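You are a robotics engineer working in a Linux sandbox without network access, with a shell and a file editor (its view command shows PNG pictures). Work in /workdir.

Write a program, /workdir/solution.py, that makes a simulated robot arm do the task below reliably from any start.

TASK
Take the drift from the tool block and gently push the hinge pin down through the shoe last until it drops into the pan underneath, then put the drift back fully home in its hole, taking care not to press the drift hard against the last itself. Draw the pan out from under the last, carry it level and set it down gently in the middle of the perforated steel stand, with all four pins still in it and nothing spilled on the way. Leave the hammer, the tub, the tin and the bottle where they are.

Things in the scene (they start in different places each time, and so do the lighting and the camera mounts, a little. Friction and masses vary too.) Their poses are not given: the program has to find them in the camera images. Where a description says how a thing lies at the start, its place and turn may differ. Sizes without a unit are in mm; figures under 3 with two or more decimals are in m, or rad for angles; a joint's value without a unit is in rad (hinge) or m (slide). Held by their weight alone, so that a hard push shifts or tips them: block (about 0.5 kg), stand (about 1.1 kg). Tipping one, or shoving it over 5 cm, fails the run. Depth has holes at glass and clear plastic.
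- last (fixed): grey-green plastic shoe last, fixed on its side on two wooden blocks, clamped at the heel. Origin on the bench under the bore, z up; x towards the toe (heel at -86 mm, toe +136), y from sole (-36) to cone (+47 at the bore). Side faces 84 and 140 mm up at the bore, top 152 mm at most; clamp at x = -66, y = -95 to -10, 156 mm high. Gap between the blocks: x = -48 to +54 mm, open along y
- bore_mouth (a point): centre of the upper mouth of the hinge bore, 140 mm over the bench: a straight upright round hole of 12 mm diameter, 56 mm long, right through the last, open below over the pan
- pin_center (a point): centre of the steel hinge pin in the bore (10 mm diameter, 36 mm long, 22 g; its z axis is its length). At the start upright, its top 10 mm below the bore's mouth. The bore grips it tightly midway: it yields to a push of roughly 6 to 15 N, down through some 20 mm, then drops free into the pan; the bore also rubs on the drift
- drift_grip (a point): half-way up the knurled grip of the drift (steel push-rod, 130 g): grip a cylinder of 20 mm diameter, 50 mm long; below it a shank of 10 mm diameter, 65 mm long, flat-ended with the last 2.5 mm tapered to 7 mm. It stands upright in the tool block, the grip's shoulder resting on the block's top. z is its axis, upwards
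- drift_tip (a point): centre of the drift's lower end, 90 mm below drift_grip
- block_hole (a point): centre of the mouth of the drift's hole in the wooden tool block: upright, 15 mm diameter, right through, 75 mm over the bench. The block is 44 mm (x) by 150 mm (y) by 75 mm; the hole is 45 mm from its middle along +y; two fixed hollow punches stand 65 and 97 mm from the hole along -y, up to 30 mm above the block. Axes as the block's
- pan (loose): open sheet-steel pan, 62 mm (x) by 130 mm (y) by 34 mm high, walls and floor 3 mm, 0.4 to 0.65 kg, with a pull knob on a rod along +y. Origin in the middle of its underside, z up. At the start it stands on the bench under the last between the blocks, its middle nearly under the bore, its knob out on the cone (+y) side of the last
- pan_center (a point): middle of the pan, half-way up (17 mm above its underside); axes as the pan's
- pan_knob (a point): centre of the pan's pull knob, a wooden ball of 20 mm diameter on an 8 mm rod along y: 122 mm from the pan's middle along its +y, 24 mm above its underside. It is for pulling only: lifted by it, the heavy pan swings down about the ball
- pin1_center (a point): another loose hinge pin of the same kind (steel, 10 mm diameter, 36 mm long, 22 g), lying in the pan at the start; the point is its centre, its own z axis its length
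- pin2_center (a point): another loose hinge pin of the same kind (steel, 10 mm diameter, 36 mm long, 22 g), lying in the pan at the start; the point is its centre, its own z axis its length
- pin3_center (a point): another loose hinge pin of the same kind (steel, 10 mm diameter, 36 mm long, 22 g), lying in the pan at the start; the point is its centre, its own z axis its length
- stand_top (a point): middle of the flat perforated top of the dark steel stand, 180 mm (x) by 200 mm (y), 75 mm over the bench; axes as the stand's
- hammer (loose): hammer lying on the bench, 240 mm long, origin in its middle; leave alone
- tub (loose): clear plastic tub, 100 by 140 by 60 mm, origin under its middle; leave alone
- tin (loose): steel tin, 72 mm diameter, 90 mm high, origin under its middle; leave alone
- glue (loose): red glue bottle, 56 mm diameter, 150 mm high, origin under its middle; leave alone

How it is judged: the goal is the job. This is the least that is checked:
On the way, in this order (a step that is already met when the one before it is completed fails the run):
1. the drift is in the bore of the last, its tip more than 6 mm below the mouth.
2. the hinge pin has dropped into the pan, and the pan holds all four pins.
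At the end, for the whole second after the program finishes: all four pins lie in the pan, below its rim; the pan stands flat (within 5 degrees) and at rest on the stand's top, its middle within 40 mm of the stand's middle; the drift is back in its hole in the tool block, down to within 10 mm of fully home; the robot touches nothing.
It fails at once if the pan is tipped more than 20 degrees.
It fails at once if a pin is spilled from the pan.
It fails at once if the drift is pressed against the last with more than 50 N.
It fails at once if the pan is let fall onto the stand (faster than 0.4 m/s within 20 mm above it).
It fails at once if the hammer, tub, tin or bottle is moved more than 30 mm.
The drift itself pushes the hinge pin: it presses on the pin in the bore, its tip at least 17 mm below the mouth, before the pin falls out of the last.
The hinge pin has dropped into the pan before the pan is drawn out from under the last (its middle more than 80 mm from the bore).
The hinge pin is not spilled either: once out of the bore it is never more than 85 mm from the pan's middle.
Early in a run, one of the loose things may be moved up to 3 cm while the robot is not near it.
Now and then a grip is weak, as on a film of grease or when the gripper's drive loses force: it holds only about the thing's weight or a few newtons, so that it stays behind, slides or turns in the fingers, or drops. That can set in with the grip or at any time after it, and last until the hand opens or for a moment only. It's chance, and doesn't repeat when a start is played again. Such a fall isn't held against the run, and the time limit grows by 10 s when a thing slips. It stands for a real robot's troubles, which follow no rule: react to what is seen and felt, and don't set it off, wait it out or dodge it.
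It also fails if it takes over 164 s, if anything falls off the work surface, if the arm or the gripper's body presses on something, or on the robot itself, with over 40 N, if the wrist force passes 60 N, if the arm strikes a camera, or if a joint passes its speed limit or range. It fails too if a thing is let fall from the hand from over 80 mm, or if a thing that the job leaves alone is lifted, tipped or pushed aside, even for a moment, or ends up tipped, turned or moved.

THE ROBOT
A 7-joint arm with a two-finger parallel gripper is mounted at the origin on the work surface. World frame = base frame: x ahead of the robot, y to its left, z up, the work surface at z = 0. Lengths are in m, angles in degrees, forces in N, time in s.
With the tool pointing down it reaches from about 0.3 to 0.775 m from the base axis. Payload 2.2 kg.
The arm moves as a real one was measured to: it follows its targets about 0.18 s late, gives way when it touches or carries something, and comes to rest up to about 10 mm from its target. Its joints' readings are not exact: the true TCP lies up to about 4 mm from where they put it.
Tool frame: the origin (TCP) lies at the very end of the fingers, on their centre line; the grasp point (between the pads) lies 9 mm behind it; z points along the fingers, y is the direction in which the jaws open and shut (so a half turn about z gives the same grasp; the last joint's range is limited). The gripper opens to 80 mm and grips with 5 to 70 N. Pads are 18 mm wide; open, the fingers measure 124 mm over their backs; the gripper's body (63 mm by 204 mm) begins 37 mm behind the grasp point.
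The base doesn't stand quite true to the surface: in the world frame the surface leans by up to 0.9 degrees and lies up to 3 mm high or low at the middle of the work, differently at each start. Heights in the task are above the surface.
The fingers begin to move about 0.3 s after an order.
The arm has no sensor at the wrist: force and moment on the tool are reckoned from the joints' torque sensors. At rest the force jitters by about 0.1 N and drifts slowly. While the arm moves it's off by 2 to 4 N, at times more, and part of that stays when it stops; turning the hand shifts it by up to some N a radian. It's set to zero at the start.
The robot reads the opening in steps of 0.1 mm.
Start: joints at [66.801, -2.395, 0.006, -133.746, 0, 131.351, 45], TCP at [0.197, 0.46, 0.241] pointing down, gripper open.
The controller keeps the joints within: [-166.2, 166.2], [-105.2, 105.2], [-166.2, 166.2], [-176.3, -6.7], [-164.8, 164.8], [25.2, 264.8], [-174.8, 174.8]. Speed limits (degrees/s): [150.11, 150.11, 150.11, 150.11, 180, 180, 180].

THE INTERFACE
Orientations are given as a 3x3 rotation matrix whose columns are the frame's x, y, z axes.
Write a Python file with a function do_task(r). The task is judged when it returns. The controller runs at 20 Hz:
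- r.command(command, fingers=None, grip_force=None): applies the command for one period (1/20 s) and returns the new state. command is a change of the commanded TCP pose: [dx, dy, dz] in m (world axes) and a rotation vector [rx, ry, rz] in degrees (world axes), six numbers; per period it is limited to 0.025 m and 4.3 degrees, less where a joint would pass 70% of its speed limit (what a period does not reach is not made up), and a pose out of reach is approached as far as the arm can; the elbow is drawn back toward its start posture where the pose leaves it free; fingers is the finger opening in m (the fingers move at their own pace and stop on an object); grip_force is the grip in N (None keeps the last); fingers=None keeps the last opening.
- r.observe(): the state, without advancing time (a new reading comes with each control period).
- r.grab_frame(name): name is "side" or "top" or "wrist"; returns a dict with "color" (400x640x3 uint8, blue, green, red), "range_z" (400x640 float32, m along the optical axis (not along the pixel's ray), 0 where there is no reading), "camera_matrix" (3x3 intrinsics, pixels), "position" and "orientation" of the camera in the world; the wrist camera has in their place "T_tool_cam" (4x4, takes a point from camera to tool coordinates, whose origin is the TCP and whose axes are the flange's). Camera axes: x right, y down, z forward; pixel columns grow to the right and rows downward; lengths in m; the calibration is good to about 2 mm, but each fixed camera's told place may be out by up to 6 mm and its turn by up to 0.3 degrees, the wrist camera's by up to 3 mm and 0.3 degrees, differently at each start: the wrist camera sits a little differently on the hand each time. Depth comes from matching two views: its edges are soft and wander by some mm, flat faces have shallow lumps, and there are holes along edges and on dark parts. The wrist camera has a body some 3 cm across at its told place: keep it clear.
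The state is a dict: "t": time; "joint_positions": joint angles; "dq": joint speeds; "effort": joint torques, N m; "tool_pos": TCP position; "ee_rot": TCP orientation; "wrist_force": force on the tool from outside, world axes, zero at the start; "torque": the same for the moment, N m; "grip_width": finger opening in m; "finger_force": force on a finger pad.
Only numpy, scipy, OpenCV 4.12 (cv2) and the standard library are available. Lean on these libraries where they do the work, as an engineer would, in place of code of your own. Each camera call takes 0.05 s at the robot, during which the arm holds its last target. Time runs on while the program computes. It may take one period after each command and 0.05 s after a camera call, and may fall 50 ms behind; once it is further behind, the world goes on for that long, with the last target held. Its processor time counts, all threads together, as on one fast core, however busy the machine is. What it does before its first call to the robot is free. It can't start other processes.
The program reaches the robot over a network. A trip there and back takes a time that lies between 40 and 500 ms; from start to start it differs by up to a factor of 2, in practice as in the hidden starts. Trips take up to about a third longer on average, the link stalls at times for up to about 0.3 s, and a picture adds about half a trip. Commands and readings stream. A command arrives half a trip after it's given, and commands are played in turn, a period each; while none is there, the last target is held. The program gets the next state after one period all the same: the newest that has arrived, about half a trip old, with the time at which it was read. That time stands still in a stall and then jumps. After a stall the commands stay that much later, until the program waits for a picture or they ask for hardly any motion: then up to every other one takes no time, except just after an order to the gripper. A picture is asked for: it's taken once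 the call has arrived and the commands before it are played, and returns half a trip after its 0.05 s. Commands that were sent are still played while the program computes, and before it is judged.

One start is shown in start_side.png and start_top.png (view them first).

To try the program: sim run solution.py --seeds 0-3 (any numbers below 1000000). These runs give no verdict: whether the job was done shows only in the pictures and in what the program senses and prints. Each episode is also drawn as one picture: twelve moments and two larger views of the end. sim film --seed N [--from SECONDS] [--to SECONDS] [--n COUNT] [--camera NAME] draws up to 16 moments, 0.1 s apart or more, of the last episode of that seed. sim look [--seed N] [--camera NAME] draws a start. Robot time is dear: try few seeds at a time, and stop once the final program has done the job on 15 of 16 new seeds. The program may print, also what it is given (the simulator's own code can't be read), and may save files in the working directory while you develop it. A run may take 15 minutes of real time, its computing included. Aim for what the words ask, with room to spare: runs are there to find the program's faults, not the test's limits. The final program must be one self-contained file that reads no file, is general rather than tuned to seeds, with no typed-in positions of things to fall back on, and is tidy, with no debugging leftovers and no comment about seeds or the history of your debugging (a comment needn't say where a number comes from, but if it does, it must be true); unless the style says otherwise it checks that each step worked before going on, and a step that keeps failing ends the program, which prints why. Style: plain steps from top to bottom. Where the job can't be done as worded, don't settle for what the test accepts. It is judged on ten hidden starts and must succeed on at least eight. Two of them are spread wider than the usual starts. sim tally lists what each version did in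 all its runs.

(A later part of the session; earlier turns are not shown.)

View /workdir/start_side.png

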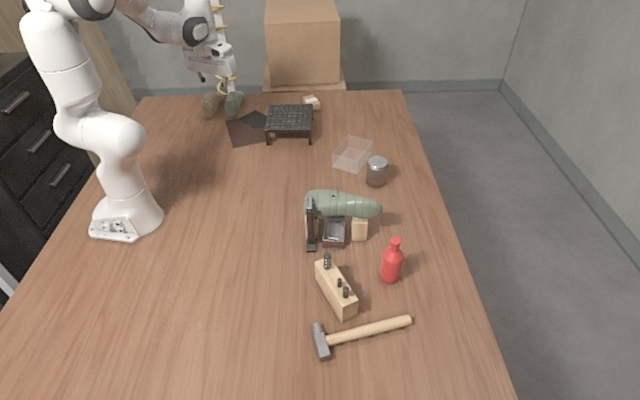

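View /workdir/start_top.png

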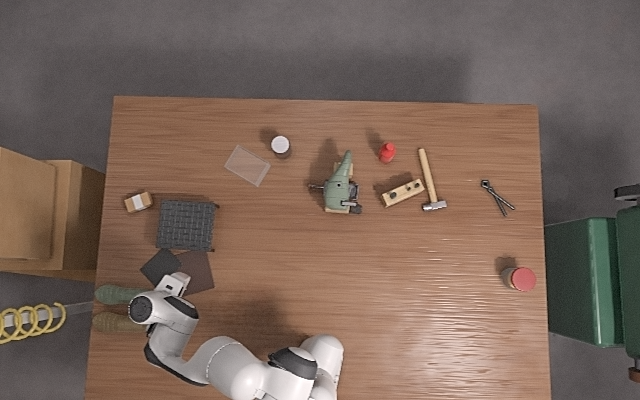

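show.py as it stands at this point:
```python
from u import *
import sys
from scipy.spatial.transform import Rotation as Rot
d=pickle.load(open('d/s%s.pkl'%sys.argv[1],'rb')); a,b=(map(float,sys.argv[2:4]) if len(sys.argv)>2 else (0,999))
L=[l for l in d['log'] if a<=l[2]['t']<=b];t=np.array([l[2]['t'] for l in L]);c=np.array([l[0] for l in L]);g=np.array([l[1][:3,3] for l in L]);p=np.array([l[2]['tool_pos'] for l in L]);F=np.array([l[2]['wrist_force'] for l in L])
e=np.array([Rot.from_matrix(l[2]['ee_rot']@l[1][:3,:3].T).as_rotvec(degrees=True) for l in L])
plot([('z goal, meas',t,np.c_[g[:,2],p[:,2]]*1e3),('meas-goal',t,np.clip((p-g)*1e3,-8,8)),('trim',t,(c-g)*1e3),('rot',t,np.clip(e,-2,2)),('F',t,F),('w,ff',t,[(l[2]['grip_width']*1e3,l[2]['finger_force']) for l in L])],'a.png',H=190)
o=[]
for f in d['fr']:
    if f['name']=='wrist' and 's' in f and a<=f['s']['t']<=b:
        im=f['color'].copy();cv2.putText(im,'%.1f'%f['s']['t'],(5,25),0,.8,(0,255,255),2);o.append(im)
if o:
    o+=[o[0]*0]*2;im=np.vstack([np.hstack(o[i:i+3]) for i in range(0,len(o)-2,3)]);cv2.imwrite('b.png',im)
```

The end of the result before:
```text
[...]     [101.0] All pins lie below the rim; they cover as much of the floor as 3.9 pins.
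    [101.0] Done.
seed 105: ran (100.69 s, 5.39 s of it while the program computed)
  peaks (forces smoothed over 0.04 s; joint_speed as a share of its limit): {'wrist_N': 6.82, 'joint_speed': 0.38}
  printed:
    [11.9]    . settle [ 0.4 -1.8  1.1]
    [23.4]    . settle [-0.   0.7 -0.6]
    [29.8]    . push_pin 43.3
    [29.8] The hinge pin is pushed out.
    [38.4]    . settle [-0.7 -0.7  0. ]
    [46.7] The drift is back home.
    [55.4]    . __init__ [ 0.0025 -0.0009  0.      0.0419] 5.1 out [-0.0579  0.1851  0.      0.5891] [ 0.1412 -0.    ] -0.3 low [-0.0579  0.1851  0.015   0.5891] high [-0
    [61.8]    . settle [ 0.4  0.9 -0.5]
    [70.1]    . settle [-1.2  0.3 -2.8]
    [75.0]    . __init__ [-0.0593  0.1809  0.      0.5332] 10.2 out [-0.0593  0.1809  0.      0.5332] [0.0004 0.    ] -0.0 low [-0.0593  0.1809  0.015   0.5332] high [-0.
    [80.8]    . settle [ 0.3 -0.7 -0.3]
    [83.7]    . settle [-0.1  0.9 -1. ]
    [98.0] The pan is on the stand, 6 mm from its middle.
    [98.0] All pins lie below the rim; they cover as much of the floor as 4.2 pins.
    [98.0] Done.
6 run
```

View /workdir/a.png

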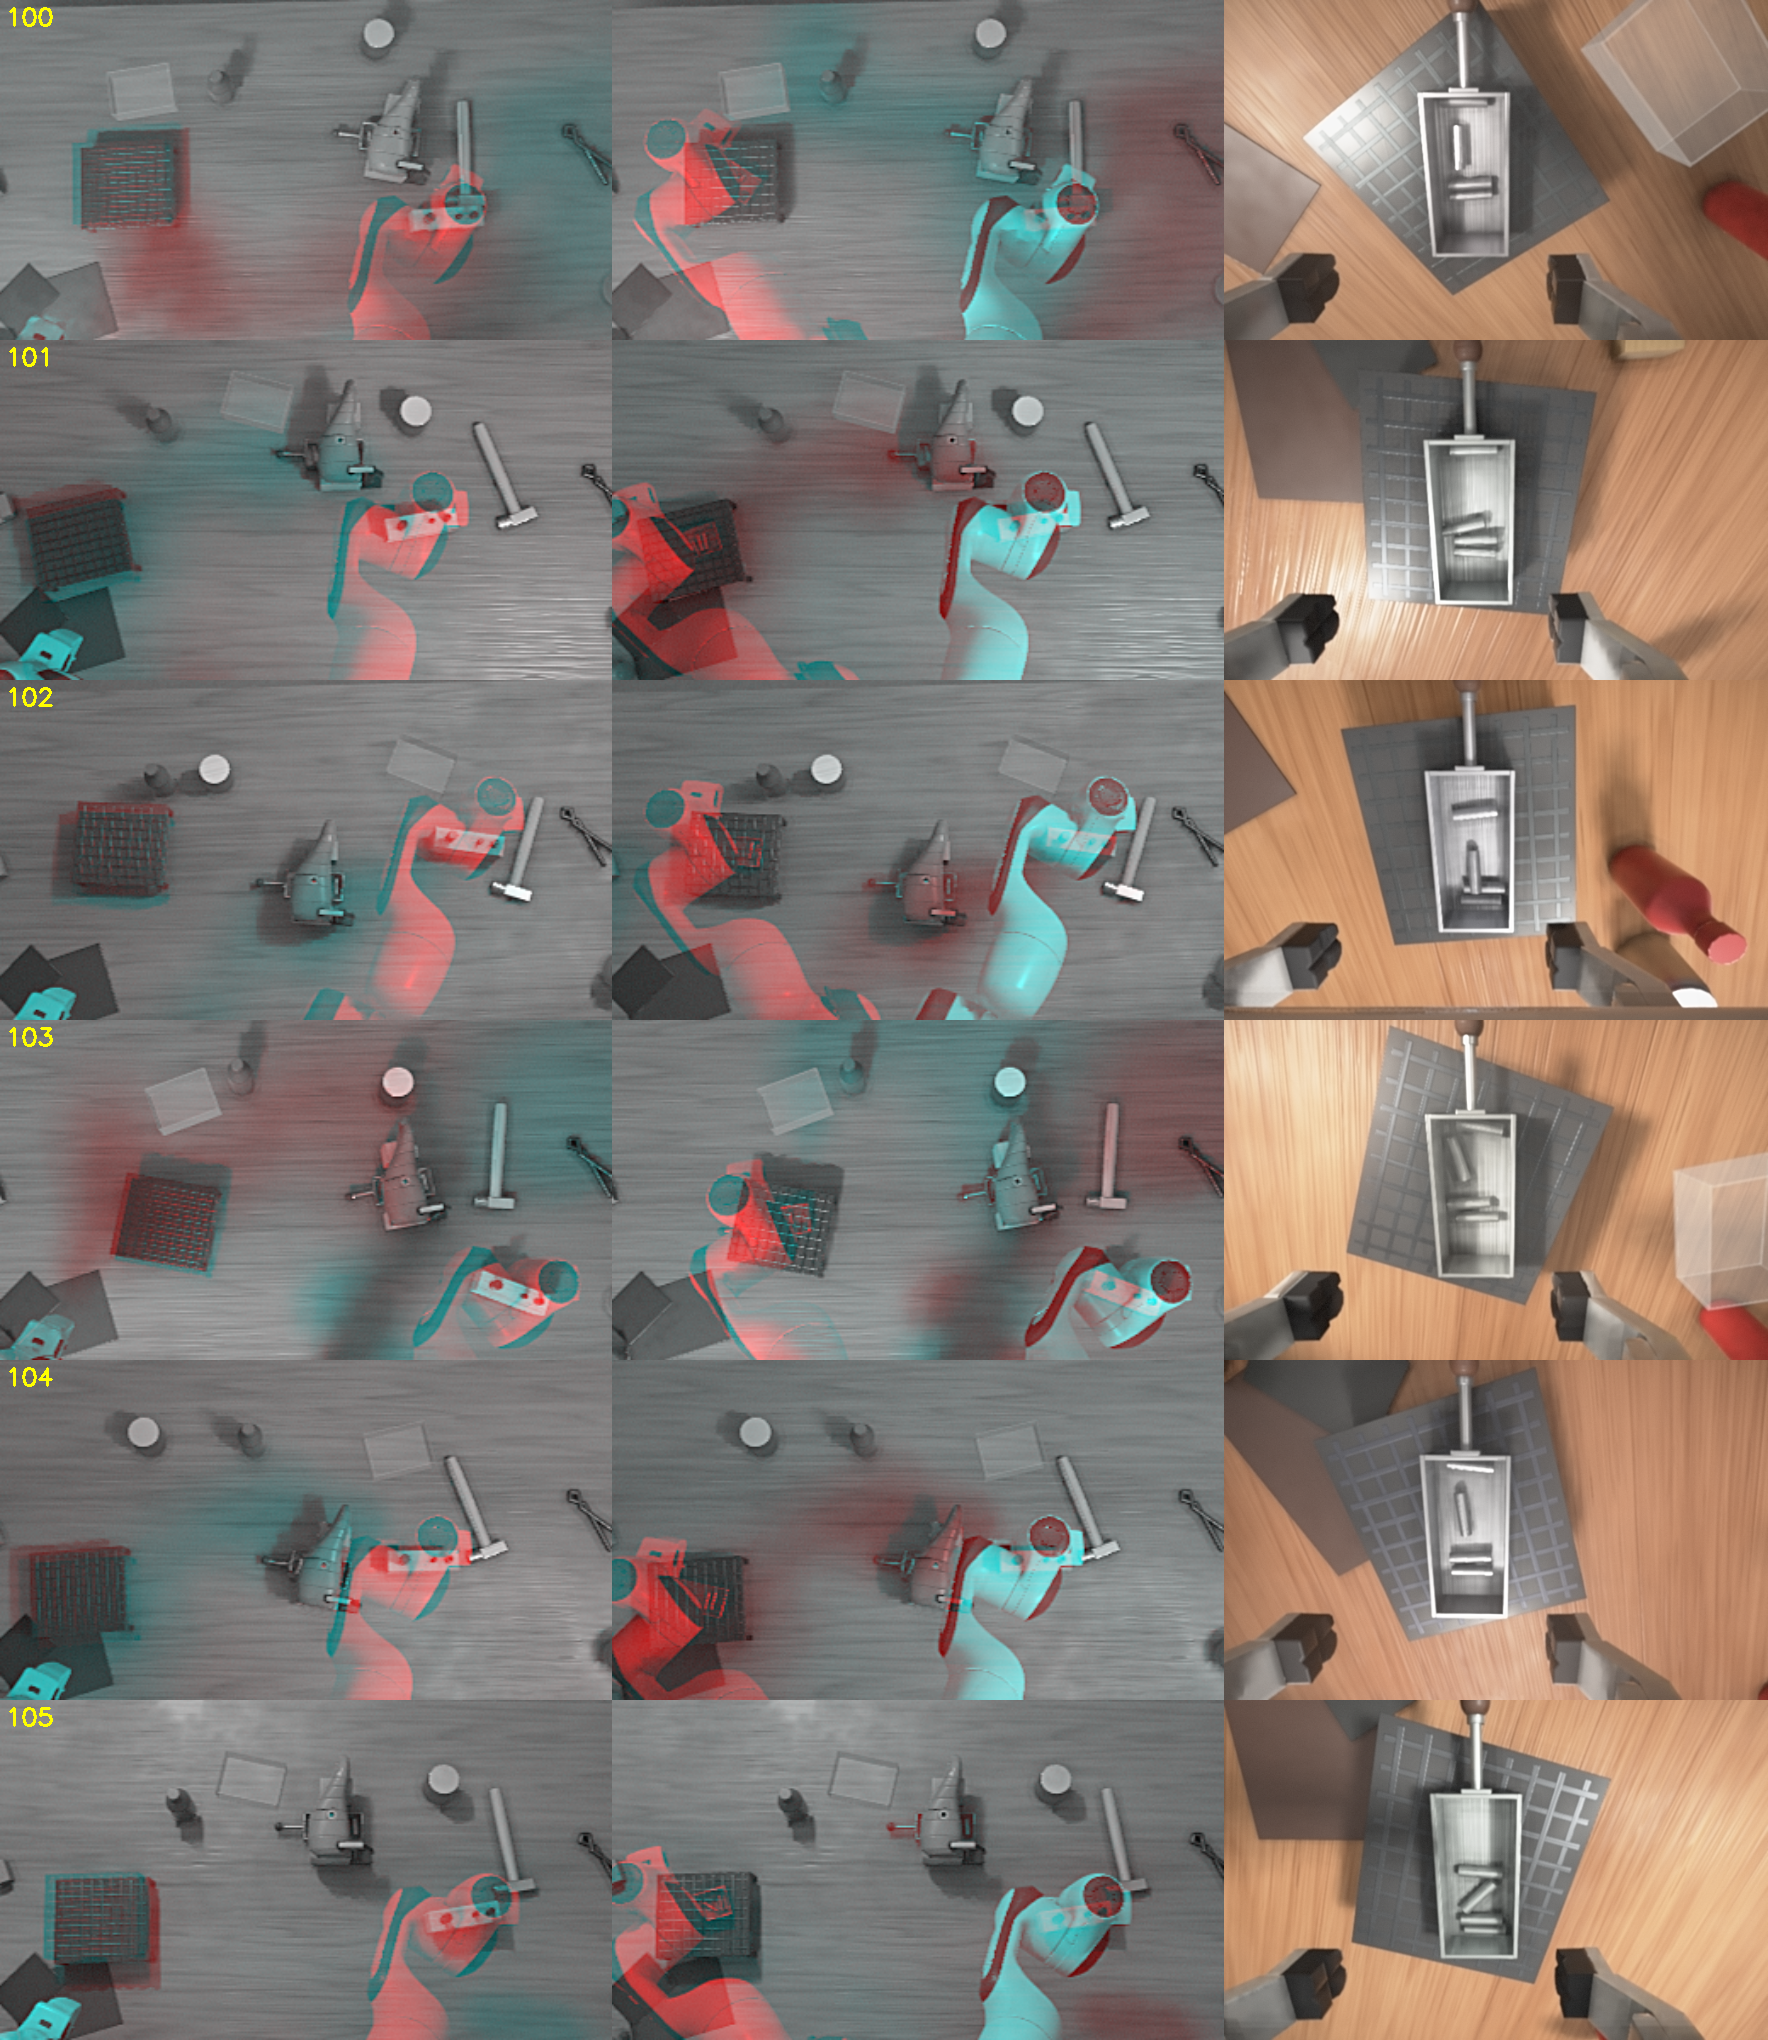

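```bash
cd /workdir; sed -n '/seed 101: ran/,/pushed out/p' out.txt; python3 show.py 101 22 42
```

View /workdir/a.png

```text
seed 101: ran (115.8 s, 4.63 s of it while the program computed)
  peaks (forces smoothed over 0.04 s; joint_speed as a share of its limit): {'wrist_N': 7.27, 'joint_speed': 0.4}
  printed:
    [6.0]    . find_mouth [0.4 2.4 0.1]
    [9.4]    . choose_yaw 0
    [14.7]    . settle [-1.  -0.2 -0.3]
    [17.8] The grip on the drift is weak (4 N); gripping again.
    [21.3]    . measure 0.1 [-0.2  0.1 81.1] -0.0
    [22.6]    . choose_yaw 0
    [25.4]    . measure 0.3 [-0.5  0.2 80.8] 0.1
    [25.4]    . find_mouth [0.7 0.2 1.1]
    [29.4]    . settle [-0.2  0.9  0. ]
    [31.0] The drift missed the bore; aiming again.
    [33.0]    . measure 0.4 [-0.6  0.2 80.4] 0.2
    [33.0]    . find_mouth [0.  0.3 0.1]
    [34.6]    . settle [0.2 0.6 0.8]
    [37.1]    . measure 1.0 [-0.4  0.  81.4] 0.1
    [41.4]    . measure 0.2 [-2.3 -0.  81.2] 1.3
    [41.4]    . push_pin 44.5
    [41.4] The hinge pin is pushed out.
```

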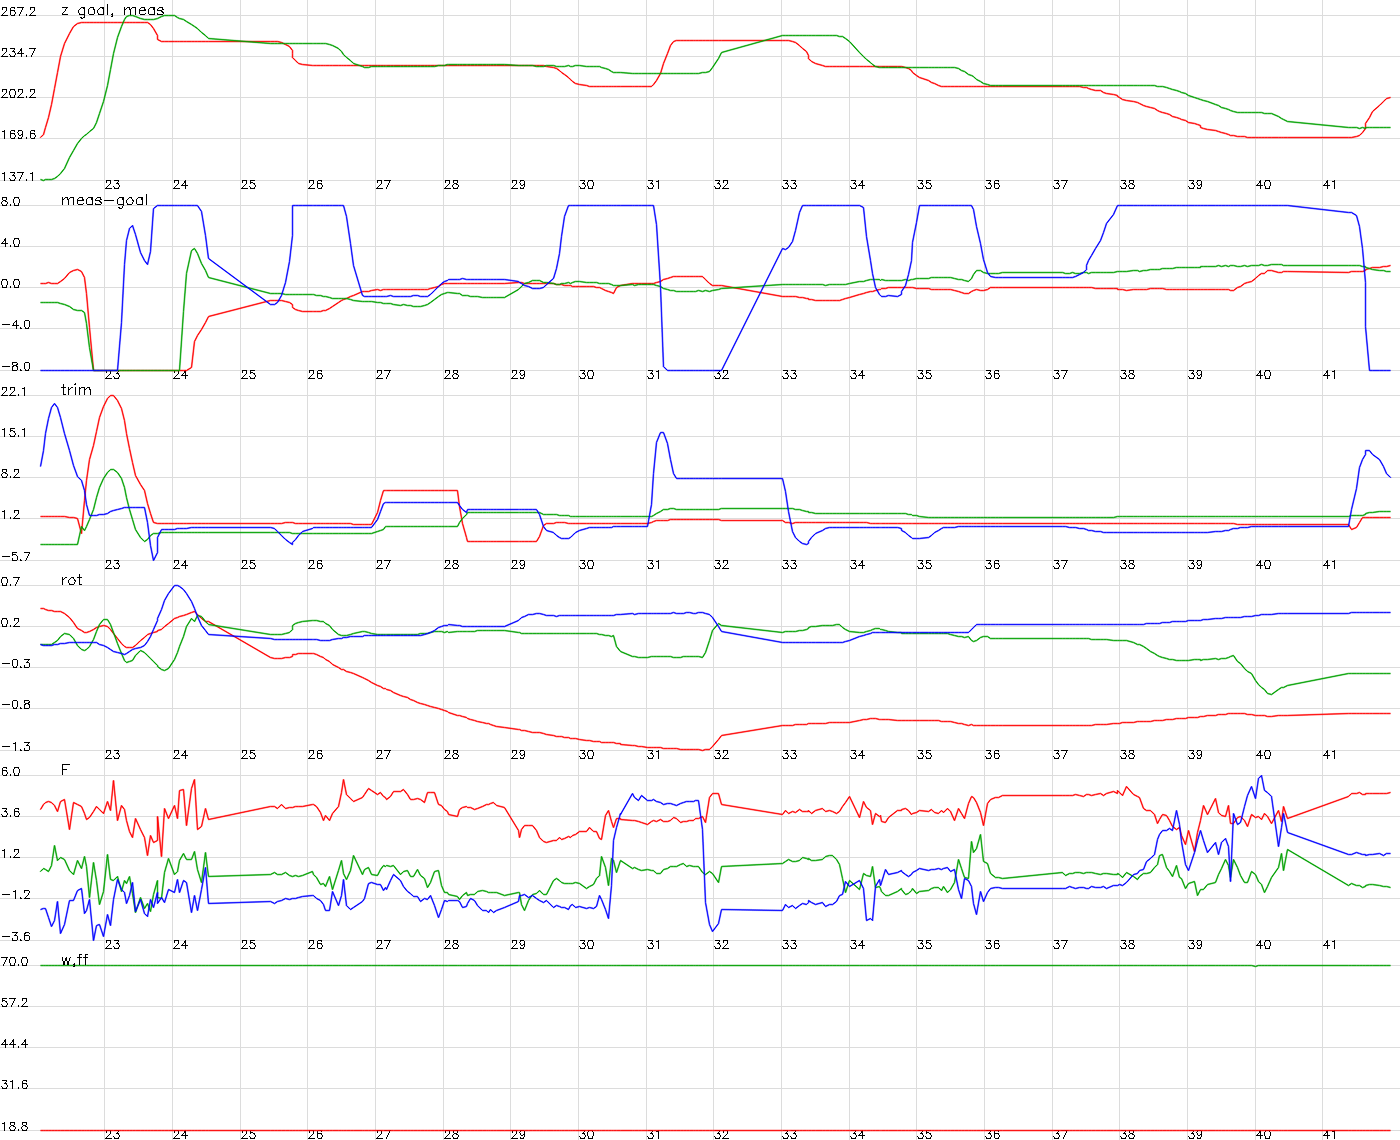

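```bash
cd /workdir && cat p_head.py p_see.py p_arm.py p_plan.py p_main.py > solution.py && python3 -m py_compile solution.py && awk 'length>120' solution.py; wc -l solution.py; grep -n -i 'debug\|seed\|open(\|import' solution.py; sim tally | tail -30
```

```bash
cd /workdir && sed -n 1,480p solution.py
```

```bash
cd /workdir && sed -n 481,920p solution.py
```

```bash
cd /workdir && sed -n '921,$p' solution.py
```

```text
1309 solution.py
5:import itertools
6:from collections import deque
8:import cv2
9:import numpy as np
10:from scipy import integrate, ndimage, optimize, signal, spatial, stats
11:from scipy.spatial.transform import Rotation
versions 1-3: 33 runs
version 4, dev.py: 1 runs, on seeds 3; peak wrist force 20 N, highest fall 50 mm, largest shift of a thing to be left alone 0 mm
version 5, dev.py: 2 runs, on seeds 1-2; peak wrist force 1 N, highest fall 0 mm, largest shift of a thing to be left alone 0 mm
version 6, dev.py: 1 runs, on seeds 2; peak wrist force 9 N, highest fall 44 mm, largest shift of a thing to be left alone 0 mm
version 7, dev.py: 4 runs, on seeds 3,18,22,28; peak wrist force 8 N, highest fall 55 mm, largest shift of a thing to be left alone 0 mm
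version 8, dev.py: 4 runs, on seeds 15,18,27-28; peak wrist force 42 N, highest fall 56 mm, largest shift of a thing to be left alone 0 mm
version 9, dev.py: 2 runs, on seeds 27-28; peak wrist force 9 N, highest fall 53 mm, largest shift of a thing to be left alone 0 mm
version 10, dev.py: 2 runs, on seeds 12,33; peak wrist force 40 N, highest fall 95 mm, largest shift of a thing to be left alone 0 mm
version 11, dev.py: 2 runs, on seeds 14,33; peak wrist force 8 N, highest fall 78 mm, largest shift of a thing to be left alone 0 mm
version 12, dev.py: 1 runs, on seeds 14; peak wrist force 3 N, highest fall 78 mm, largest shift of a thing to be left alone 0 mm
version 13, dev.py: 1 runs, on seeds 13; peak wrist force 13 N, highest fall 52 mm, largest shift of a thing to be left alone 0 mm
version 14, dev.py: 1 runs, on seeds 16; peak wrist force 11 N, highest fall 70 mm, largest shift of a thing to be left alone 0 mm
version 15, dev.py: 6 runs, on seeds 100-105; peak wrist force 8 N, highest fall 55 mm, largest shift of a thing to be left alone 0 mm
The program as it stands hasn't run.
```

```text
"""Push the hinge pin out of the shoe last with the drift, then put the pan on the stand.

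Lengths are in m, angles in rad and forces in N. A pose is a 4x4 matrix.
"""
import itertools
from collections import deque

import cv2
import numpy as np
from scipy import integrate, ndimage, optimize, signal, spatial, stats
from scipy.spatial.transform import Rotation

cv2.setNumThreads(1)

PERIOD = 0.05
UP = np.array([0.0, 0.0, 1.0])

# Sizes of the things.
BORE_HEIGHT, BORE_RINGS = 0.140, (0.006, 0.009)  # radii of the bore and of the bright ring round it
BLOCK_HEIGHT, BLOCK_SIZE, HOLE_RADIUS = 0.075, (0.044, 0.150), 0.0075
GRIP_RADIUS, GRIP_LENGTH, SHANK_RADIUS, SHANK_LENGTH = 0.010, 0.050, 0.005, 0.065
DRIFT_LENGTH = GRIP_LENGTH + SHANK_LENGTH
PAN_SIZE, PAN_HEIGHT, KNOB = (0.062, 0.130), 0.034, np.array([0.0, 0.122, 0.024])
STAND_SIZE, STAND_HEIGHT = (0.180, 0.200), 0.075
PIN_SHADOW = 0.010 * 0.036  # area that a lying pin covers
TUB_HEIGHT = 0.060
PAD_DEPTH = 0.009  # from the fingertips back to the grasp point


class StepFailed(Exception):
    """The job cannot go on; the message says why."""


class Setback(Exception):
    """A slip, a drop or a bump, after which the step is begun again."""


# ---------------------------------------------------------------- geometry

def pose(position=(0, 0, 0), rotation=np.eye(3)):
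    matrix = np.eye(4)
    matrix[:3, :3], matrix[:3, 3] = rotation, position
    return matrix


def apply(frame, points):
    return np.asarray(points) @ frame[:3, :3].T + frame[:3, 3]


def unapply(frame, points):
    return (np.asarray(points) - frame[:3, 3]) @ frame[:3, :3]


def turn(axis, angle):
    return Rotation.from_euler(axis, angle).as_matrix()


def unit(vector):
    return vector / np.linalg.norm(vector)


def swing(start, end):
    """The smallest rotation that takes the direction start to the direction end."""
    return Rotation.align_vectors([end], [start])[0].as_matrix()


def pointing_down(yaw, up=UP):
    """Hand orientation with the fingers down and the camera on the side towards yaw."""
    return swing(UP, up) @ turn("z", yaw) @ turn("x", np.pi)


def yaw_of(frame):
    return np.arctan2(frame[1, 0], frame[0, 0])


# ---------------------------------------------------------------- seeing

class View:
    """A picture as world points, with each point's height over the bench."""

    def __init__(self, frame, hand=None):
        self.hand = hand
        if hand is None:
            self.camera = pose(frame["position"], frame["orientation"])
        else:
            self.camera = hand @ frame["T_tool_cam"]
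        self.color, self.matrix = frame["color"], frame["camera_matrix"]
        depth = frame["range_z"]
        rows, cols = np.indices(depth.shape)
        rays = np.dstack([cols, rows, np.ones_like(rows)]) @ np.linalg.inv(self.matrix).T
        self.holes = depth == 0
        # Pixels on a step in depth float between the near and the far surface.
        kernel = np.ones((3, 3), np.uint8)
        step = cv2.dilate(depth, kernel) - cv2.erode(np.where(self.holes, 9, depth), kernel)
        sound = ~self.holes & (step < 0.04 * depth)
        self.points = apply(self.camera, (rays * depth[..., None])[sound])
        self.bench = self._fit_bench()
        self.up = self.bench[:3, 2]
        self.heights = (self.points - self.bench[:3, 3]) @ self.up
        self.bare = np.zeros(depth.shape, np.float32)  # 1 where a pixel shows the bench
        self.bare[sound] = self.heights < 0.008

    def _fit_bench(self):
        """Frame on the bench's surface, under the world's origin."""
        sample = self.points[::23]
        sample = sample[np.abs(sample[:, 2]) < 0.03]
        if len(sample) < 200:
            return pose()
        design = np.c_[sample[:, :2], np.ones(len(sample))]
        plane = np.array([0, 0, np.median(sample[:, 2])])
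        for band in (0.012, 0.008, 0.005, 0.004):
            near = np.abs(design @ plane - sample[:, 2]) < band
            plane = np.linalg.lstsq(design[near], sample[near, 2], rcond=None)[0]
        return pose(plane[2] * UP, swing(UP, np.r_[-plane[:2], 1]))

    def at_height(self, xy, height):
        """The world point with the given x and y that lies this high over the bench."""
        return np.r_[xy[:2], self.bench[2, 3] + (height - self.up[:2] @ xy[:2]) / self.up[2]]

    def between(self, low, high, centre=None, radius=None):
        """Points in a band of heights, optionally only those near a place."""
        points = self.points[(self.heights > low) & (self.heights < high)]
        if centre is None:
            return points
        return points[np.linalg.norm(points[:, :2] - centre[:2], axis=1) < radius]

    def sample(self, image, points):
        """What the image shows at a 2-D array of world points."""
        pixels = unapply(self.camera, points) @ self.matrix.T
        return cv2.remap(image, (pixels[..., :2] / pixels[..., 2:]).astype(np.float32), None, cv2.INTER_LINEAR)


def box(x, y, size):
    """Signed distance to a rectangle about the origin."""
    return np.maximum(np.abs(x) - size[0] / 2, np.abs(y) - size[1] / 2)


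# Each outline gives the signed distance to a thing as seen from above, in its own frame.

def last_outline(x, y):
    cone = np.interp(x, [-0.084, -0.045, 0.0, 0.02, 0.045, 0.09, 0.13],
                     [0.04, 0.05, 0.047, 0.041, 0.022, 0.004, -0.008])
    sole = np.interp(x, [-0.05, 0.035, 0.1, 0.13], [-0.042, -0.03, -0.036, -0.028])
    return np.maximum.reduce([y - cone, sole - y, -0.084 - x, x - 0.13])


def stand_outline(x, y):
    return box(x, y, STAND_SIZE)


def block_outline(x, y):
    return box(x, y, BLOCK_SIZE)


def disc_outline(x, y):
    return np.hypot(x, y) - GRIP_RADIUS


def lying_drift_outline(x, y):
    return np.minimum(box(x, y, (GRIP_LENGTH, 2 * GRIP_RADIUS)),
                      box(x - DRIFT_LENGTH / 2, y, (SHANK_LENGTH, 2 * SHANK_RADIUS)))


def pan_outline(x, y):
    rim = np.abs(box(x, y, PAN_SIZE) + 0.0015) - 0.0025
    rod = box(x, y - 0.09, (0.008, 0.05))
    return np.minimum(np.minimum(rim, rod), np.hypot(x, y - KNOB[1]) - 0.010)


def match_outline(points, outline, reach, cell, yaws):
    """Place an outline so that the points fill it and leave a margin round it empty.

    Returns its xy, its yaw and a score, which is 1 for a perfect match.
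    """
    if len(points) < 20:
        return np.zeros(2), 0.0, 0.0
    half = int(reach / cell) + 4
    corner = points[:, :2].min(axis=0) - 2 * half * cell
    cells = np.round((points[:, :2] - corner) / cell).astype(int)
    filled = np.zeros(cells.max(axis=0) + 2 * half, np.float32)
    filled[tuple(cells.T)] = 1
    filled = cv2.morphologyEx(filled, cv2.MORPH_CLOSE, np.ones((3, 3), np.uint8))[half:-half, half:-half]
    filled = np.pad(filled, half // 2)
    corner += (half - half // 2) * cell
    x, y = np.mgrid[-half:half + 1, -half:half + 1] * cell

    def best_at(yaw):
        distance = outline(x * np.cos(yaw) + y * np.sin(yaw), y * np.cos(yaw) - x * np.sin(yaw))
        template = (np.clip(-distance / cell, -1, 1) * (distance < 4 * cell)).astype(np.float32)
        scores = cv2.filter2D(filled, -1, template, borderType=cv2.BORDER_CONSTANT)
        peak = np.unravel_index(scores.argmax(), scores.shape)
        return corner + cell * np.array(peak), yaw, scores[peak] / template.clip(0).sum()

    best = max(map(best_at, yaws), key=lambda match: match[2])
    if len(yaws) > 1:
        finer = best[1] + (yaws[1] - yaws[0]) * np.linspace(-0.6, 0.6, 7)
        best = max(map(best_at, finer), key=lambda match: match[2])
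    return best


def all_yaws(span, step=6):
    return np.radians(np.arange(-span / 2, span / 2, step))


def survey(view):
    """Rough places of the last, the tool block and the stand in the overhead picture."""
    def in_reach(points):
        distance = np.linalg.norm(points[:, :2], axis=1)
        return points[(points[:, 0] > 0.15) & (distance > 0.25) & (distance < 0.95)]

    last, _, score = match_outline(in_reach(view.between(0.10, 0.17)), last_outline, 0.135, 0.008, all_yaws(360, 15))
    if score < 0.4:
        raise StepFailed("the last is not in the overhead picture")
    tops = in_reach(view.between(0.055, 0.095))
    stand, _, score = match_outline(tops, stand_outline, 0.135, 0.008, all_yaws(180, 10))
    if score < 0.5:
        raise StepFailed("the stand is not in the overhead picture")
    tops = in_reach(view.between(0.05, 0.125))
    tops = tops[np.linalg.norm(tops[:, :2] - stand, axis=1) > 0.14]
    block, _, score = match_outline(tops, block_outline, 0.08, 0.005, all_yaws(180, 10))
    if score < 0.35:
        raise StepFailed("the tool block is not in the overhead picture")
    return last, block, stand


def find_ring(view, centre, radii, search):
    """Centre of the strongest concentric circles of the given radii in a level plane through centre."""
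    cell = 0.0003
    half = int((search + max(radii)) / cell) + 6
    x, y = np.mgrid[-half:half + 1, -half:half + 1] * cell
    plane = pose(centre, view.bench[:3, :3])
    patch = view.sample(view.color, apply(plane, np.dstack([x, y, 0 * x])))
    lab = cv2.GaussianBlur(cv2.cvtColor(patch.astype(np.float32) / 255, cv2.COLOR_BGR2Lab), (0, 0), 1.2)
    dx, dy = np.gradient(lab * np.float32([1, 3, 3]), axis=(0, 1))
    # Edge directions as doubled angles, so that an edge counts whichever side is brighter.
    edges = ((dx + 1j * dy) ** 2).sum(axis=2)
    edges /= np.abs(edges) + 0.7
    size = int(max(radii) / cell) + 4
    u, v = np.mgrid[-size:size + 1, -size:size + 1] * cell
    weight = sum(np.exp(-0.5 * ((np.hypot(u, v) - radius) / cell) ** 2) for radius in radii)
    template = weight / weight.sum() * np.exp(2j * np.arctan2(v, u))
    scores = sum(cv2.filter2D(part(edges).astype(np.float32), -1, part(template).astype(np.float32))
                 for part in (np.real, np.imag))
    scores[np.hypot(x, y) > search] = 0
    peak = np.unravel_index(scores.argmax(), scores.shape)
    return apply(plane, [x[peak], y[peak], 0]), scores[peak]


def find_mouth(view, guess, radii, search):
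    """Centre of a hole's mouth near the guess, or None."""
    for _ in range(2):
        centre, score = find_ring(view, guess, radii, search)
        offsets = view.points[np.abs(view.points[:, 0] - centre[0]) < 0.012] - centre
        along = offsets @ view.up
        across = np.linalg.norm(offsets[:, :2], axis=1)
        around = along[(across > radii[0] + 0.0015) & (across < 0.012) & (np.abs(along) < 0.01)]
        if len(around) < 20:
            return None
        # Slide along the line of sight to the measured level of the surface round the hole.
        level, sight = np.median(around), centre - view.camera[:3, 3]
        guess, search = centre + sight * level / (sight @ view.up), 0.003
    solid = np.sum((across < 0.003) & (np.abs(along - level) < 0.0015)) > 0.06 * len(around)
    return guess if score > 0.45 and not solid else None


def find_drift_top(view, near, height, radius):
    """Centre of the upper end of the upright drift, expected about this high, or None."""
    points = view.between(height - 0.008, height + 0.008, near, radius)
    xy, _, score = match_outline(points, disc_outline, GRIP_RADIUS, 0.001, [0.0])
    if score < 0.5:
        return None
    level = np.median(points[np.linalg.norm(points[:, :2] - xy, axis=1) < 0.007, 2])
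    centre, score = find_ring(view, np.r_[xy, level], [GRIP_RADIUS], 0.003)
    return centre if score > 0.3 else np.r_[xy, level]


def find_lying_drift(view):
    """Pose of the middle of the grip of the drift lying on the bench, x towards its tip, or None."""
    points = view.between(0.010, 0.032, view.hand[:3, 3], 0.4)
    xy, _, _ = match_outline(points, lying_drift_outline, 0.09, 0.003, all_yaws(360, 10))
    xy, yaw, score = match_outline(view.between(0.010, 0.032, xy, 0.12), lying_drift_outline, 0.09, 0.0015,
                                   all_yaws(360))
    if score < 0.65:
        return None
    return pose(view.at_height(xy, GRIP_RADIUS), view.bench[:3, :3] @ turn("z", yaw))


def find_pan(view, expected, floor):
    """Pose of the pan, roughly as expected and standing on a surface this high over the bench, or None."""
    points = view.between(floor + 0.021, floor + 0.040, expected[:3, 3], 0.2)
    xy, yaw, score = match_outline(points, pan_outline, 0.135, 0.002, yaw_of(expected) + all_yaws(120, 4))
    if score < 0.3:
        return None
    return pose(view.at_height(xy, floor), view.bench[:3, :3] @ turn("z", yaw))


def pan_has_slipped(view, held):
    """Whether the pan's rim or its rod has left the place in the hand where it was gripped."""
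    x, y, z = unapply(view.hand @ held, view.points).T
    rim = z[(np.abs(np.abs(x) - 0.0295) < 0.006) & (np.abs(y - 0.04) < 0.012) & (np.abs(z - PAN_HEIGHT) < 0.02)]
    rod = z[(np.abs(x) < 0.008) & (np.abs(y - 0.08) < 0.008) & (np.abs(z - KNOB[2]) < 0.02)]
    if min(len(rim), len(rod)) < 50:
        return True
    return abs(np.percentile(rim, 90) - PAN_HEIGHT) > 0.004 or abs(np.percentile(rod, 80) - 0.028) > 0.006


def pan_contents(view, pan):
    """Points of the pins in the pan, in the pan's frame."""
    points = unapply(pan, view.points)
    return points[(box(points[:, 0], points[:, 1], PAN_SIZE) < -0.0055) & (np.abs(points[:, 2] - 0.03) < 0.022)]


def find_stand(view, near):
    """Pose of the middle of the stand's top."""
    points = view.between(STAND_HEIGHT - 0.008, STAND_HEIGHT + 0.008, near, 0.19)
    xy, yaw, score = match_outline(points, stand_outline, 0.135, 0.003, all_yaws(180))
    if score < 0.6:
        raise StepFailed("the wrist camera does not find the stand")
    level = np.median(points[np.linalg.norm(points[:, :2] - xy, axis=1) < 0.08, 2])
    return pose(np.r_[xy, level], view.bench[:3, :3] @ turn("z", yaw))


def drift_in_hand(view, expected, floor):
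    """Pose in the hand of the drift (origin at its tip, z towards its grip), or None if it is not seen.

    Its orientation must be roughly as expected. Only what is higher over the bench than floor is taken into account.
    """
    pivot = pose([0, 0, -PAD_DEPTH], expected)
    points = unapply(view.hand, view.between(floor + 0.004, 1.0))
    local = unapply(pivot, points)
    beyond = -local[:, 2]
    near = (np.hypot(local[:, 0], local[:, 1]) < 0.018 + 0.12 * np.abs(beyond)) & (np.abs(beyond - 0.04) < 0.075)
    fingers = (points[:, 2] < 0.002) & (np.abs(points[:, 1]) > 0.006)
    # The grip is much nearer the camera than the shank: thin its points out.
    kept = near & ~fingers & (np.arange(len(points)) % 8 < np.where(beyond > 0.03, 8, 1))
    points, local, beyond = points[kept], local[kept], beyond[kept]
    surely_grip, surely_shank = beyond < 0.012, beyond > 0.055
    if surely_grip.sum() < 40:
        return None

    def frame(p):
        return pivot @ pose([p[0], p[1], 0], turn("yx", p[2:]))

    def gaps(p):
        """Distances of the points from the surfaces of the grip and of the shank."""
        radius = np.linalg.norm(unapply(frame(p), points)[:, :2], axis=1)
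        return radius - GRIP_RADIUS, radius - SHANK_RADIUS

    def residuals(p):
        grip, shank = gaps(p)
        is_grip = surely_grip | (~surely_shank & (np.abs(grip) < np.abs(shank)))
        squareness = np.full(100, 0.03 * p[3])  # the pads keep the drift in their own plane
        return np.r_[np.where(is_grip, grip, shank), squareness]

    # Start from a line along the side that faces the camera.
    side = np.median(local[surely_grip, 1])
    ridge = (np.abs(local[:, 1] - side) < 0.003) & (surely_grip | surely_shank)
    if ridge.sum() < 10:
        return None
    slope, offset = stats.siegelslopes((local[:, 0] - np.where(surely_grip, GRIP_RADIUS, SHANK_RADIUS))[ridge],
                                       local[ridge, 2])
    fit = optimize.least_squares(residuals, [offset, side, slope, 0], loss="cauchy", f_scale=0.0007,
                                 x_scale=[1, 1, 15, 15], max_nfev=20)
    on_grip = np.abs(gaps(fit.x)[0]) < 0.0012
    if on_grip.sum() < 60 or np.median(np.abs(fit.fun)) > 0.001 or abs(fit.x[2]) > 0.3:
        return None
    # The depth picture rounds off the shoulder, so the grip ends a little beyond its last points.
    shoulder = np.percentile(unapply(frame(fit.x), points[on_grip])[:, 2], 3) - 0.006
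    return frame(fit.x) @ pose([0, 0, shoulder - SHANK_LENGTH])


def find_last(view, bore):
    """Pose of the last: on the bench under the bore, x towards the toe."""
    _, yaw, _ = match_outline(view.between(0.11, 0.153, bore, 0.15), last_outline, 0.135, 0.004, all_yaws(360, 10))
    return pose(bore - BORE_HEIGHT * view.up, view.bench[:3, :3] @ turn("z", yaw))


# ---------------------------------------------------------------- moving

# Modified Denavit-Hartenberg parameters (a, d, alpha) of the arm, and the flange-to-TCP length.
LINKS = np.c_[[0, 0, 0, 0.0825, -0.0825, 0, 0.088], [0.333, 0, 0.316, 0, 0.384, 0, 0.107],
              np.radians([0, -90, 90, 90, -90, 90, 90])]
TOOL_LENGTH = 0.1126
# The arm's give and dry friction, from a fit to slow test motions. Joints 1 and 3 get only part of
# their friction: they are often sliding already, as the elbow is drawn back.
FLANGE_STIFFNESS = np.diag([400.0] * 3 + [13.0] * 3)
JOINT_STIFFNESS = np.diag([30.0, 23, 38, 19, 27, 19, 7.6])
JOINT_FRICTION = np.array([0.15, 1.0, 0.1, 1.05, 0.7, 0.32, 0.42])
JOINT_BIAS = np.array([0.05, -0.3, -0.15, 0.26, 0.165, -0.02, -0.105])
JOINT_REVERSAL = np.array([4, 3, 4, 3, 20, 4, 20]) * 1e-4  # travel over which the friction feed-forward builds up
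OVER_ALL = 0.18  # what travels this high clears everything on the bench
LAG = 0.85  # by this long after a command, the readings have begun to show it


def jacobians(joints):
    """Jacobians of the flange and of the TCP."""
    frame, axes, origins = np.eye(4), [], []
    for (a, d, alpha), angle in zip(LINKS, joints):
        ca, sa, c, s = np.cos(alpha), np.sin(alpha), np.cos(angle), np.sin(angle)
        frame = frame @ [[c, -s, 0, a], [s * ca, c * ca, -sa, -sa * d], [s * sa, c * sa, ca, ca * d], [0, 0, 0, 1]]
        axes.append(frame[:3, 2])
        origins.append(frame[:3, 3])
    return [np.c_[np.cross(axes, origins[-1] + length * axes[-1] - origins), axes].T for length in (0, TOOL_LENGTH)]


def difference(start, end):
    """Shift and rotation vector, in world axes, from one pose to another."""
    return np.r_[end[:3, 3] - start[:3, 3], Rotation.from_matrix(end[:3, :3] @ start[:3, :3].T).as_rotvec()]


def displaced(frame, change):
    return pose(frame[:3, 3] + change[:3], Rotation.from_rotvec(change[3:]).as_matrix() @ frame[:3, :3])


def shifted(frame, shift):
    return pose(frame[:3, 3] + shift, frame[:3, :3])


class Arm:
    """Streams smooth motions, leading the soft arm by what its friction and its load will cost."""

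    def __init__(self, robot):
        self.robot = robot
        self.state = robot.observe()
        self.goal = self.aim = self.sent = self.hand
        self.trim = np.zeros(3)      # remaining position error, measured by settle()
        self.sliding = np.zeros(7)   # direction in which each joint last moved
        self.load = self.borne = 0.0  # weight in the hand, and how much of it is fed forward so far
        self.opening, self.grip = 0.08, 40.0
        self.gripped, self.gripped_width = None, 0.0
        self.forces = deque([self.state["wrist_force"]], maxlen=4)

    @property
    def hand(self):
        return pose(self.state["tool_pos"], self.state["ee_rot"])

    @property
    def force(self):
        return np.mean(self.forces, axis=0)

    @property
    def width(self):
        return self.state["grip_width"]

    @property
    def is_holding(self):
        return self.gripped is not None and self.width > self.gripped_width - 0.006

    @property
    def grip_is_weak(self):
        return self.state["finger_force"] < 0.5 * self.grip

    def step(self, goal):
        """Send one period's command."""
        aim = shifted(goal, self.trim)
        flange, tcp = jacobians(np.radians(self.state["joint_positions"]))
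        motion = np.linalg.pinv(tcp) @ difference(self.aim, aim)
        self.sliding = np.clip(self.sliding + np.clip(motion / JOINT_REVERSAL, -0.7, 0.7), -1, 1)
        self.borne += np.clip(self.load - self.borne, -0.4, 0.4)
        torque = JOINT_FRICTION * self.sliding + JOINT_BIAS + tcp[2] * self.borne
        stiffness = flange.T @ FLANGE_STIFFNESS @ flange + JOINT_STIFFNESS
        target = displaced(aim, tcp @ np.linalg.solve(stiffness, torque))
        change = difference(self.sent, target)
        change /= max(1, np.linalg.norm(change[:3]) / 0.024, np.linalg.norm(change[3:]) / 0.07)
        self.state = self.robot.command(np.r_[change[:3], np.degrees(change[3:])], self.opening, self.grip)
        self.goal, self.aim, self.sent = goal, aim, displaced(self.sent, change)
        self.forces.append(self.state["wrist_force"])

    def check_grip(self):
        if self.gripped and not self.is_holding:
            raise Setback(f"the {self.gripped} slipped out of the fingers")

    def follow(self, path, duration, force_limit=18.0):
        """Run along path(0..1) with a smooth start and end, watching the grip and the force."""
        speeds = signal.windows.tukey(max(int(duration / PERIOD), 4) + 2, min(1.0, 1.6 / duration))[1:-1]
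        for share in np.cumsum(speeds) / speeds.sum():
            self.step(path(share))
            self.check_grip()
            if np.linalg.norm(self.force + self.load * UP) > force_limit:
                force = np.linalg.norm(self.force)
```

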